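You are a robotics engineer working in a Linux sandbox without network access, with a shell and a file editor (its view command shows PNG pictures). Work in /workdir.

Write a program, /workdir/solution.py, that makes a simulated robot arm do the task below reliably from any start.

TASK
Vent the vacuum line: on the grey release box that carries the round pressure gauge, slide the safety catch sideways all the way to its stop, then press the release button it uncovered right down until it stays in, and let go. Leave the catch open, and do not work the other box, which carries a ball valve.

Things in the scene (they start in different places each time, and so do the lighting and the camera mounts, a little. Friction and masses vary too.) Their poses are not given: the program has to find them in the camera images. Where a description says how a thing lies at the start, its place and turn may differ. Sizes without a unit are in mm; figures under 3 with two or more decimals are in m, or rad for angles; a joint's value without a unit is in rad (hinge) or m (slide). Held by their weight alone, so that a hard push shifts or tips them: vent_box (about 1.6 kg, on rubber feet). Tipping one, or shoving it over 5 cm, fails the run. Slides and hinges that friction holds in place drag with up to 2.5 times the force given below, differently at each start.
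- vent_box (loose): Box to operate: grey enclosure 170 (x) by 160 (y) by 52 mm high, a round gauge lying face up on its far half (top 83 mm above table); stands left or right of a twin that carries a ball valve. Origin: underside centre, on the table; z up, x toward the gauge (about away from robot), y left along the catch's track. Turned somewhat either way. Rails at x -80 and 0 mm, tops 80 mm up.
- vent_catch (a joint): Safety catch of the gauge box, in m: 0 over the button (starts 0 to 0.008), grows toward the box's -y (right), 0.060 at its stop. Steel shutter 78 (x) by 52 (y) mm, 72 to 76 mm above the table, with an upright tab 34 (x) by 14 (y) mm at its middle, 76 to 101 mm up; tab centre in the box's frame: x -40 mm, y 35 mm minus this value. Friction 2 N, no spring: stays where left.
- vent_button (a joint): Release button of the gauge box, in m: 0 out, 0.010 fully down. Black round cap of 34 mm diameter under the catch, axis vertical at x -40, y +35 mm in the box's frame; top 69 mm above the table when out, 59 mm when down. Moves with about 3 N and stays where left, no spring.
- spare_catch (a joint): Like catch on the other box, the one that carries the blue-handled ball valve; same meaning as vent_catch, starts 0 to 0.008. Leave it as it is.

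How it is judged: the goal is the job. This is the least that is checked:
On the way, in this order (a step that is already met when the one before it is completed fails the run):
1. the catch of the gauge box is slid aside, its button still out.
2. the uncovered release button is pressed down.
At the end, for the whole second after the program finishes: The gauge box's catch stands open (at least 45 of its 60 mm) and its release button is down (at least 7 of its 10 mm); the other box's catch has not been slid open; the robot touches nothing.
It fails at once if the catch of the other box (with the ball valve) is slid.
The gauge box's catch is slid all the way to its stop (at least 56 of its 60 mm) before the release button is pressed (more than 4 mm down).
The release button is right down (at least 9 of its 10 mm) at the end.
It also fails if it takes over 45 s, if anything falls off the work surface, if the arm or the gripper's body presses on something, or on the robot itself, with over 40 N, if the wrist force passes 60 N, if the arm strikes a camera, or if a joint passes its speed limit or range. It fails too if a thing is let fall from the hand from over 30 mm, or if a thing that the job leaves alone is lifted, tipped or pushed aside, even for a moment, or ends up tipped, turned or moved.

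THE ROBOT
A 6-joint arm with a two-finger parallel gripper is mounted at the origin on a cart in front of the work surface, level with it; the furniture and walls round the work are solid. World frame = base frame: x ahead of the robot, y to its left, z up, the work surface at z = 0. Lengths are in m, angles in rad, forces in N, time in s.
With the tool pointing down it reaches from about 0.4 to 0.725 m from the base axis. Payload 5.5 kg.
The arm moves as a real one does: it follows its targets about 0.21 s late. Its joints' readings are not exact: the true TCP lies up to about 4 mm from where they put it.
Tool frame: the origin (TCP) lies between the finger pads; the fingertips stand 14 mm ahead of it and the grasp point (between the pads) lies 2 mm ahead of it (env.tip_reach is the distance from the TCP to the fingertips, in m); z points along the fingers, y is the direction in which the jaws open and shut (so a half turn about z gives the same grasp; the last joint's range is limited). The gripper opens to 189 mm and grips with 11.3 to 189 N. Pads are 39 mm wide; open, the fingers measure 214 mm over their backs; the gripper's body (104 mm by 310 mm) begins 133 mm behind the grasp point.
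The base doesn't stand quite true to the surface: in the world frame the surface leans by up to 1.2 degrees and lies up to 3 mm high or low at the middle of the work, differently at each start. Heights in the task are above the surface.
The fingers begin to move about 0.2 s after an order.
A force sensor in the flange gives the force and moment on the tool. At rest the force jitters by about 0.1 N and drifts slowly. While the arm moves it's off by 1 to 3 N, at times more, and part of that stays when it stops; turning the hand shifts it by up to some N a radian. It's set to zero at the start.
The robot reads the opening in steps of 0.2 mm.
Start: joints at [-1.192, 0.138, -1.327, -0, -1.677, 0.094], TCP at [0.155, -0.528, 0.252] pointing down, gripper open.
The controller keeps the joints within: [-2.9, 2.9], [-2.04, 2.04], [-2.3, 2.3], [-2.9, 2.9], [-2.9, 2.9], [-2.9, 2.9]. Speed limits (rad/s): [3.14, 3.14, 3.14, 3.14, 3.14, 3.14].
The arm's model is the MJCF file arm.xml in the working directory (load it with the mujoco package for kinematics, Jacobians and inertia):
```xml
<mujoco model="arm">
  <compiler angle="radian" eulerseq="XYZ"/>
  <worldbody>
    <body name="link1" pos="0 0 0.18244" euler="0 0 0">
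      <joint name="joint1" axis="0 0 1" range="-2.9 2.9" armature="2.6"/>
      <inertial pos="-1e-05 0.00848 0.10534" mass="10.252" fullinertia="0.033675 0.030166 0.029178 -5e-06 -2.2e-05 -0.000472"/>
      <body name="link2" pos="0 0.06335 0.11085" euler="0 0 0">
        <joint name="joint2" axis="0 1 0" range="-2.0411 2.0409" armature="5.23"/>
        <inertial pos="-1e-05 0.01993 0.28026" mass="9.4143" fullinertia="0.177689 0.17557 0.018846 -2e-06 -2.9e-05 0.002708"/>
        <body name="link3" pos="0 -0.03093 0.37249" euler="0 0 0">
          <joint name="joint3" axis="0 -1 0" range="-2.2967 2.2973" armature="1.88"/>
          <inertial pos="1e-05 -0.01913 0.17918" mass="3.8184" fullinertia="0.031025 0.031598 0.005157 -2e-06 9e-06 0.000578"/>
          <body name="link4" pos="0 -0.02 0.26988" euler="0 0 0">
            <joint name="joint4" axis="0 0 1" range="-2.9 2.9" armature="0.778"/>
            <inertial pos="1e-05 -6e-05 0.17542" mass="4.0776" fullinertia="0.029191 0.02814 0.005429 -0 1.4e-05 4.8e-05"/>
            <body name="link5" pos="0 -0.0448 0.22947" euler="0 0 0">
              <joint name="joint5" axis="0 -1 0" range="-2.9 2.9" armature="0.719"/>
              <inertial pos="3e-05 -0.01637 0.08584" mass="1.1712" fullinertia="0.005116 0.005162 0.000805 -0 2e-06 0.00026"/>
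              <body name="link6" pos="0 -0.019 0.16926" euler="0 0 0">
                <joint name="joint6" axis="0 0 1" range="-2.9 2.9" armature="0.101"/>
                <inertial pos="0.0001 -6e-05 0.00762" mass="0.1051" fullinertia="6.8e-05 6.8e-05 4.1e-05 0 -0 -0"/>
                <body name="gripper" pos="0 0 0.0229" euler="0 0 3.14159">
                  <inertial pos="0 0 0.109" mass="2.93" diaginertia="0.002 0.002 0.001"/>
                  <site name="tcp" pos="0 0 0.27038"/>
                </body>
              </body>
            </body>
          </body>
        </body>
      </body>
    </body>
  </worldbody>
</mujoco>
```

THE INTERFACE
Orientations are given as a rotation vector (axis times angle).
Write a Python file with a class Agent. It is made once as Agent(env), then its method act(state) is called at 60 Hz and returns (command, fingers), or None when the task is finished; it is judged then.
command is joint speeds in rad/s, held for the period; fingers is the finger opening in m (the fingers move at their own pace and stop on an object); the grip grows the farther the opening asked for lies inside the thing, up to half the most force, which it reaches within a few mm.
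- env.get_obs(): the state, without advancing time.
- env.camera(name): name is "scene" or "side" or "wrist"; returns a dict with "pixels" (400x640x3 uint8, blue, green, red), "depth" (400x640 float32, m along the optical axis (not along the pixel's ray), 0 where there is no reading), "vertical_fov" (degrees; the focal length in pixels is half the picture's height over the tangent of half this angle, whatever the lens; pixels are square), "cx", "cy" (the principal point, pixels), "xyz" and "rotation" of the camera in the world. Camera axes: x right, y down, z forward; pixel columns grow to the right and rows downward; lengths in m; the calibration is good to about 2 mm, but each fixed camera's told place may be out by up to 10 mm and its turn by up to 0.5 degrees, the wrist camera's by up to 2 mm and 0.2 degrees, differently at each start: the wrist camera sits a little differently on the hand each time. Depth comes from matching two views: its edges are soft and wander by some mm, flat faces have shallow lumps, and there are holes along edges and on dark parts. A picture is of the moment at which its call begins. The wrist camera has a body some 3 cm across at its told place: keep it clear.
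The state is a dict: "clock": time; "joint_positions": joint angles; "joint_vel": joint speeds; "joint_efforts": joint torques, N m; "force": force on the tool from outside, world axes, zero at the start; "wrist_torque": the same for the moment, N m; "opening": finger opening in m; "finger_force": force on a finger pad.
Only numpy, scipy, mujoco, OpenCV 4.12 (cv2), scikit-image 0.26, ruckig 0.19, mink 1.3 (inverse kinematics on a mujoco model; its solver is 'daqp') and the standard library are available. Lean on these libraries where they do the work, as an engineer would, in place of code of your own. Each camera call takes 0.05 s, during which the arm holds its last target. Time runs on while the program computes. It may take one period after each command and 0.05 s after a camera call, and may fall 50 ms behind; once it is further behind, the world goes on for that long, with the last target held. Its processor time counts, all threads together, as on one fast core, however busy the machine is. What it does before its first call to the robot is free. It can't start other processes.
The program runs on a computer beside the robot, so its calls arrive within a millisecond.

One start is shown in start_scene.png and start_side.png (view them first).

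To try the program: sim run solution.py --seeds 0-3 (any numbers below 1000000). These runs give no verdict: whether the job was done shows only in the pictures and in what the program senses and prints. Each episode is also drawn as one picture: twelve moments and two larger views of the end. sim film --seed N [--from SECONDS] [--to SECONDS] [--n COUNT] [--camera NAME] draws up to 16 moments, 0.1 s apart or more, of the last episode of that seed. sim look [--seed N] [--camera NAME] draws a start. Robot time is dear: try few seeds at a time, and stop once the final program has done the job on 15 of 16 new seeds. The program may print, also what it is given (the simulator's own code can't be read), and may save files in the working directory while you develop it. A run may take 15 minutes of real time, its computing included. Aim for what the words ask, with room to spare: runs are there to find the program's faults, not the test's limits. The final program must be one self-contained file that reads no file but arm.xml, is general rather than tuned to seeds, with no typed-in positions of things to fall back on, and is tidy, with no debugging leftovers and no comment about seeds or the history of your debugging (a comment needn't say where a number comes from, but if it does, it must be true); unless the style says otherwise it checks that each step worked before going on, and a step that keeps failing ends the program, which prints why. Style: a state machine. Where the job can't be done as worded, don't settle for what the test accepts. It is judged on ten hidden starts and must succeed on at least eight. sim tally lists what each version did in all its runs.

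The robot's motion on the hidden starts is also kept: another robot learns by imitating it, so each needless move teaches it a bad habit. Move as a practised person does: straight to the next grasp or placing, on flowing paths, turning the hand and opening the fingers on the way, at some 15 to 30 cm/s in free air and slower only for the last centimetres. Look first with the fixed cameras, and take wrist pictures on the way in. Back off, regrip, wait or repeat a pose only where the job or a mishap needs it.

View /workdir/start_scene.png

View /workdir/start_side.png

```bash
cd /workdir; ls -la; cat arm.xml | head -5; sim --help; sim run --help; nproc
```

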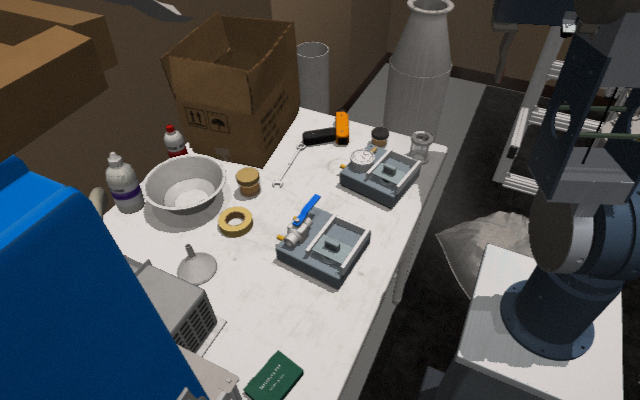

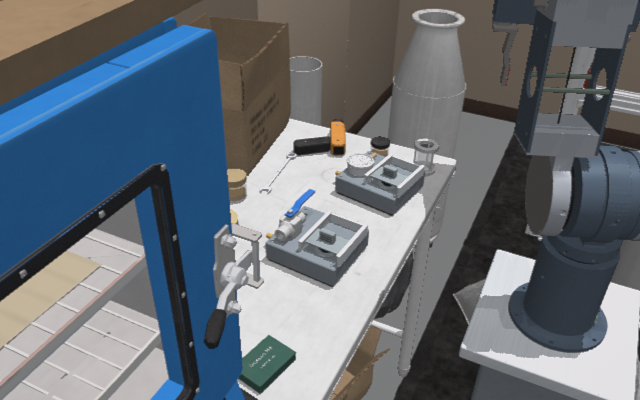

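```text
total 764
drwxr-xr-x  3 agent agent   4096 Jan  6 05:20 .
drwxr-xr-x 23 root  root    4096 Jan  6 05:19 ..
-rw-r--r--  1 agent agent   2090 Jan  1  1970 arm.xml
drwxr-xr-x  2 agent agent   4096 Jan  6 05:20 pics
-rw-r--r--  1 agent agent 425166 Jan  1  1970 start_scene.png
-rw-r--r--  1 agent agent 336994 Jan  1  1970 start_side.png
<mujoco model="arm">
  <compiler angle="radian" eulerseq="XYZ"/>
  <worldbody>
    <body name="link1" pos="0 0 0.18244" euler="0 0 0">
      <joint name="joint1" axis="0 0 1" range="-2.9 2.9" armature="2.6"/>
usage: sim [-h] {run,look,film,tally} ...

positional arguments:
  {run,look,film,tally}

options:
  -h, --help            show this help message and exit
usage: sim run [-h] [--seeds SEEDS] [--film] program

positional arguments:
  program

options:
  -h, --help     show this help message and exit
  --seeds SEEDS
  --film
4
```

```bash
cd /workdir; mkdir -p data; cat > probe.py <<'E'
import numpy as np, pickle, time, os
class Agent:
    def __init__(s, env):
        s.env=env
    def act(s, st):
        d={n:s.env.camera(n) for n in ("scene","side","wrist")}
        d['state']=st
        print(st, s.env.tip_reach, [a for a in dir(s.env) if not a.startswith('_')])
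        for n in ("scene","side","wrist"): print(n,{k:v for k,v in d[n].items() if k not in('pixels','depth')})
        pickle.dump(d,open('data/p%d.pkl'%time.time_ns(),'wb'))
        return None
E
sim run probe.py --seeds 0-5; ls data pics; sim look --help
```

```text
seed 0: ran (1.45 s)
  peaks (forces smoothed over 0.04 s; joint_speed as a share of its limit): {'wrist_N': 0.2, 'joint_speed': 0.0}
  printed:
    {'clock': 0.0, 'joint_positions': array([-1.19240594e+00,  1.37969411e-01, -1.32779428e+00,  1.12786769e-04,
           -1.67670754e+00,  9.35778791e-02]), 'joint_vel': array([ 0.0010978 , -0.00068431, -0.00241697, -0.00077369, -0.00121872,
            0.00014567]), 'joint_efforts': array([-2.57433774e-01, -6.93862699e+01,  4.98589824e+01, -3.30943909e+00,
            1.49000817e-01,  1.80910211e-03]), 'force': array([0., 0., 0.]), 'wrist_torque': array([-8.21929306e-05, -1.15648079e-03,  6.99567258e-04]), 'finger_force': 0.0, 'opening': 0.18864999999999998} 0.014 ['MotionError', 'camera', 'get_obs', 'tip_reach']
    scene {'vertical_fov': 51.718486396196894, 'cx': 326.7967912394225, 'cy': 205.6266991106695, 'xyz': array([0.2201248 , 0.55689792, 0.80273676]), 'rotation': array([-0.54825303,  2.74007959, -1.03833749])}
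    side {'vertical_fov': 36.908586325638666, 'cx': 317.722647246801, 'cy': 199.4628656469346, 'xyz': array([0.05369563, 0.94683766, 0.84900869]), 'rotation': array([-0.53899999,  2.57523968, -1.31077633])}
    wrist {'vertical_fov': 67.40828464090463, 'cx': 318.97707033947233, 'cy': 198.264598011517, 'xyz': array([ 0.17279406, -0.60982118,  0.4821881 ]), 'rotation': array([ 0.4380127 , -3.05731892, -0.3579972 ])}
seed 1: ran (1.45 s)
  peaks (forces smoothed over 0.04 s; joint_speed as a share of its limit): {'wrist_N': 0.06, 'joint_speed': 0.0}
  printed:
    {'clock': 0.0, 'joint_positions': array([-1.19240644e+00,  1.37980875e-01, -1.32780787e+00,  9.45389948e-05,
           -1.67670202e+00,  9.36053438e-02]), 'joint_vel': array([-0.00029699,  0.00040898, -0.00191423, -0.00022166,  0.002124  ,
            0.00169113]), 'joint_efforts': array([ 8.47392612e-01, -6.97999281e+01,  4.98172474e+01, -2.38712361e+00,
            1.03092760e-01,  4.17025279e-03]), 'force': array([0., 0., 0.]), 'wrist_torque': array([0.01340427, 0.00893566, 0.00505088]), 'finger_force': 0.0, 'opening': 0.18864999999999998} 0.014 ['MotionError', 'camera', 'get_obs', 'tip_reach']
    scene {'vertical_fov': 51.718486396196894, 'cx': 326.7967912394225, 'cy': 205.6266991106695, 'xyz': array([0.25089921, 0.58621987, 0.79596861]), 'rotation': array([-0.65118908,  2.72126235, -1.04335137])}
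    side {'vertical_fov': 36.908586325638666, 'cx': 317.722647246801, 'cy': 199.4628656469346, 'xyz': array([0.08538102, 0.96174838, 0.86502471]), 'rotation': array([-0.53720446,  2.60880554, -1.31927636])}
    wrist {'vertical_fov': 67.40828464090463, 'cx': 318.97707033947233, 'cy': 198.264598011517, 'xyz': array([ 0.17278662, -0.60982461,  0.48218882]), 'rotation': array([ 0.4379931 , -3.05731651, -0.35799167])}
seed 2: ran (1.45 s)
  peaks (forces smoothed over 0.04 s; joint_speed as a share of its limit): {'wrist_N': 0.07, 'joint_speed': 0.0}
  printed:
    {'clock': 0.0, 'joint_positions': array([-1.19237908e+00,  1.37978706e-01, -1.32780218e+00,  1.13736633e-04,
           -1.67671622e+00,  9.36134908e-02]), 'joint_vel': array([-0.00068415, -0.0007407 ,  0.00164619,  0.00076701,  0.00128412,
           -0.00154592]), 'joint_efforts': array([-5.17962605e-01, -6.93070769e+01,  4.98656371e+01, -3.36574892e+00,
            1.60254895e-01, -3.35686213e-03]), 'force': array([0., 0., 0.]), 'wrist_torque': array([-0.00020577,  0.00194735,  0.00146848]), 'finger_force': 0.0, 'opening': 0.18864999999999998} 0.014 ['MotionError', 'camera', 'get_obs', 'tip_reach']
    scene {'vertical_fov': 51.718486396196894, 'cx': 326.7967912394225, 'cy': 205.6266991106695, 'xyz': array([0.2110776 , 0.55760181, 0.80455508]), 'rotation': array([-0.61940747,  2.72340083, -1.02554838])}
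    side {'vertical_fov': 36.908586325638666, 'cx': 317.722647246801, 'cy': 199.4628656469346, 'xyz': array([0.07425716, 0.94627616, 0.86618371]), 'rotation': array([-0.53267925,  2.57370732, -1.27973765])}
    wrist {'vertical_fov': 67.40828464090463, 'cx': 318.97707033947233, 'cy': 198.264598011517, 'xyz': array([ 0.1727965 , -0.60981926,  0.48218963]), 'rotation': array([ 0.43801799, -3.05731943, -0.35799787])}
seed 3: ran (1.45 s)
  peaks (forces smoothed over 0.04 s; joint_speed as a share of its limit): {'wrist_N': 0.05, 'joint_speed': 0.0}
  printed:
    {'clock': 0.0, 'joint_positions': array([-1.19238340e+00,  1.37993441e-01, -1.32781057e+00,  1.17478628e-04,
           -1.67668467e+00,  9.35997583e-02]), 'joint_vel': array([-0.000955  ,  0.00104804,  0.00021397,  0.00140771, -0.00055377,
           -0.00115095]), 'joint_efforts': array([-1.09352443e+00, -5.39006730e+01,  4.42659767e+01, -3.51658237e+00,
            3.27576798e-02, -6.43489844e-04]), 'force': array([0., 0., 0.]), 'wrist_torque': array([-0.01055244,  0.0016528 ,  0.00804439]), 'finger_force': 0.0, 'opening': 0.18864999999999998} 0.014 ['MotionError', 'camera', 'get_obs', 'tip_reach']
    scene {'vertical_fov': 51.718486396196894, 'cx': 326.7967912394225, 'cy': 205.6266991106695, 'xyz': array([0.20887424, 0.576694  , 0.79785246]), 'rotation': array([-0.64100263,  2.7032608 , -1.04689779])}
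    side {'vertical_fov': 36.908586325638666, 'cx': 317.722647246801, 'cy': 199.4628656469346, 'xyz': array([0.03607652, 0.95265672, 0.84616221]), 'rotation': array([-0.60725563,  2.55619427, -1.3088994 ])}
    wrist {'vertical_fov': 67.40828464090463, 'cx': 318.97707033947233, 'cy': 198.264598011517, 'xyz': array([ 0.17280281, -0.60982325,  0.48217943]), 'rotation': array([ 0.4380285 , -3.0573189 , -0.35801203])}
seed 4: ran (1.45 s)
  peaks (forces smoothed over 0.04 s; joint_speed as a share of its limit): {'wrist_N': 0.05, 'joint_speed': 0.0}
  printed:
    {'clock': 0.0, 'joint_positions': array([-1.19240260e+00,  1.37982666e-01, -1.32780358e+00,  1.12287431e-04,
           -1.67669795e+00,  9.35990848e-02]), 'joint_vel': array([-4.34710269e-05,  6.32585365e-04, -1.04990394e-03, -1.02180240e-03,
           -4.75871396e-04,  3.12094619e-04]), 'joint_efforts': array([ 6.80923649e-01, -7.01195613e+01,  4.97852842e+01, -3.11337828e+00,
            5.40667527e-02, -2.58798956e-03]), 'force': array([0., 0., 0.]), 'wrist_torque': array([ 0.00187192, -0.00350111,  0.01638349]), 'finger_force': 0.0, 'opening': 0.18864999999999998} 0.014 ['MotionError', 'camera', 'get_obs', 'tip_reach']
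    scene {'vertical_fov': 51.718486396196894, 'cx': 326.7967912394225, 'cy': 205.6266991106695, 'xyz': array([0.24046025, 0.59379147, 0.82162654]), 'rotation': array([-0.63745126,  2.73461925, -1.0564035 ])}
    side {'vertical_fov': 36.908586325638666, 'cx': 317.722647246801, 'cy': 199.4628656469346, 'xyz': array([0.07007142, 0.9637405 , 0.86448407]), 'rotation': array([-0.6159644 ,  2.57456679, -1.33949676])}
    wrist {'vertical_fov': 67.40828464090463, 'cx': 318.97707033947233, 'cy': 198.264598011517, 'xyz': array([ 0.17278821, -0.60982532,  0.48218833]), 'rotation': array([ 0.43799614, -3.05731753, -0.35799065])}
seed 5: ran (1.45 s)
  peaks (forces smoothed over 0.04 s; joint_speed as a share of its limit): {'wrist_N': 0.05, 'joint_speed': 0.0}
  printed:
    {'clock': 0.0, 'joint_positions': array([-1.19238929e+00,  1.37965686e-01, -1.32780860e+00,  9.57443632e-05,
           -1.67670314e+00,  9.35861007e-02]), 'joint_vel': array([ 4.64090157e-04,  1.95854724e-03, -3.29733172e-04, -1.40529867e-03,
            3.09810240e-04, -9.41451777e-05]), 'joint_efforts': array([-4.21353781e-01, -6.89468687e+01,  4.98946461e+01, -2.59026902e+00,
            1.99789172e-01,  2.10059302e-03]), 'force': array([0., 0., 0.]), 'wrist_torque': array([-0.01576732, -0.00554554, -0.00134517]), 'finger_force': 0.0, 'opening': 0.18864999999999998} 0.014 ['MotionError', 'camera', 'get_obs', 'tip_reach']
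    scene {'vertical_fov': 51.718486396196894, 'cx': 326.7967912394225, 'cy': 205.6266991106695, 'xyz': array([0.22895212, 0.58227497, 0.80279936]), 'rotation': array([-0.63180081,  2.68810237, -1.0617945 ])}
    side {'vertical_fov': 36.908586325638666, 'cx': 317.722647246801, 'cy': 199.4628656469346, 'xyz': array([0.08017164, 0.93552569, 0.86298159]), 'rotation': array([-0.51871933,  2.60070849, -1.26999024])}
    wrist {'vertical_fov': 67.40828464090463, 'cx': 318.97707033947233, 'cy': 198.264598011517, 'xyz': array([ 0.17279517, -0.60981846,  0.4821899 ]), 'rotation': array([ 0.43801626, -3.05731844, -0.35799917])}
6 run
data:
p1799212869426200703.pkl
p1799212869530873887.pkl
p1799212869646671040.pkl
p1799212869672753769.pkl
p1799212873880232508.pkl
p1799212874107197354.pkl

pics:
usage: sim look [-h] [--seed SEED] [--camera CAMERA]

options:
  -h, --help       show this help message and exit
  --seed SEED
  --camera CAMERA
```

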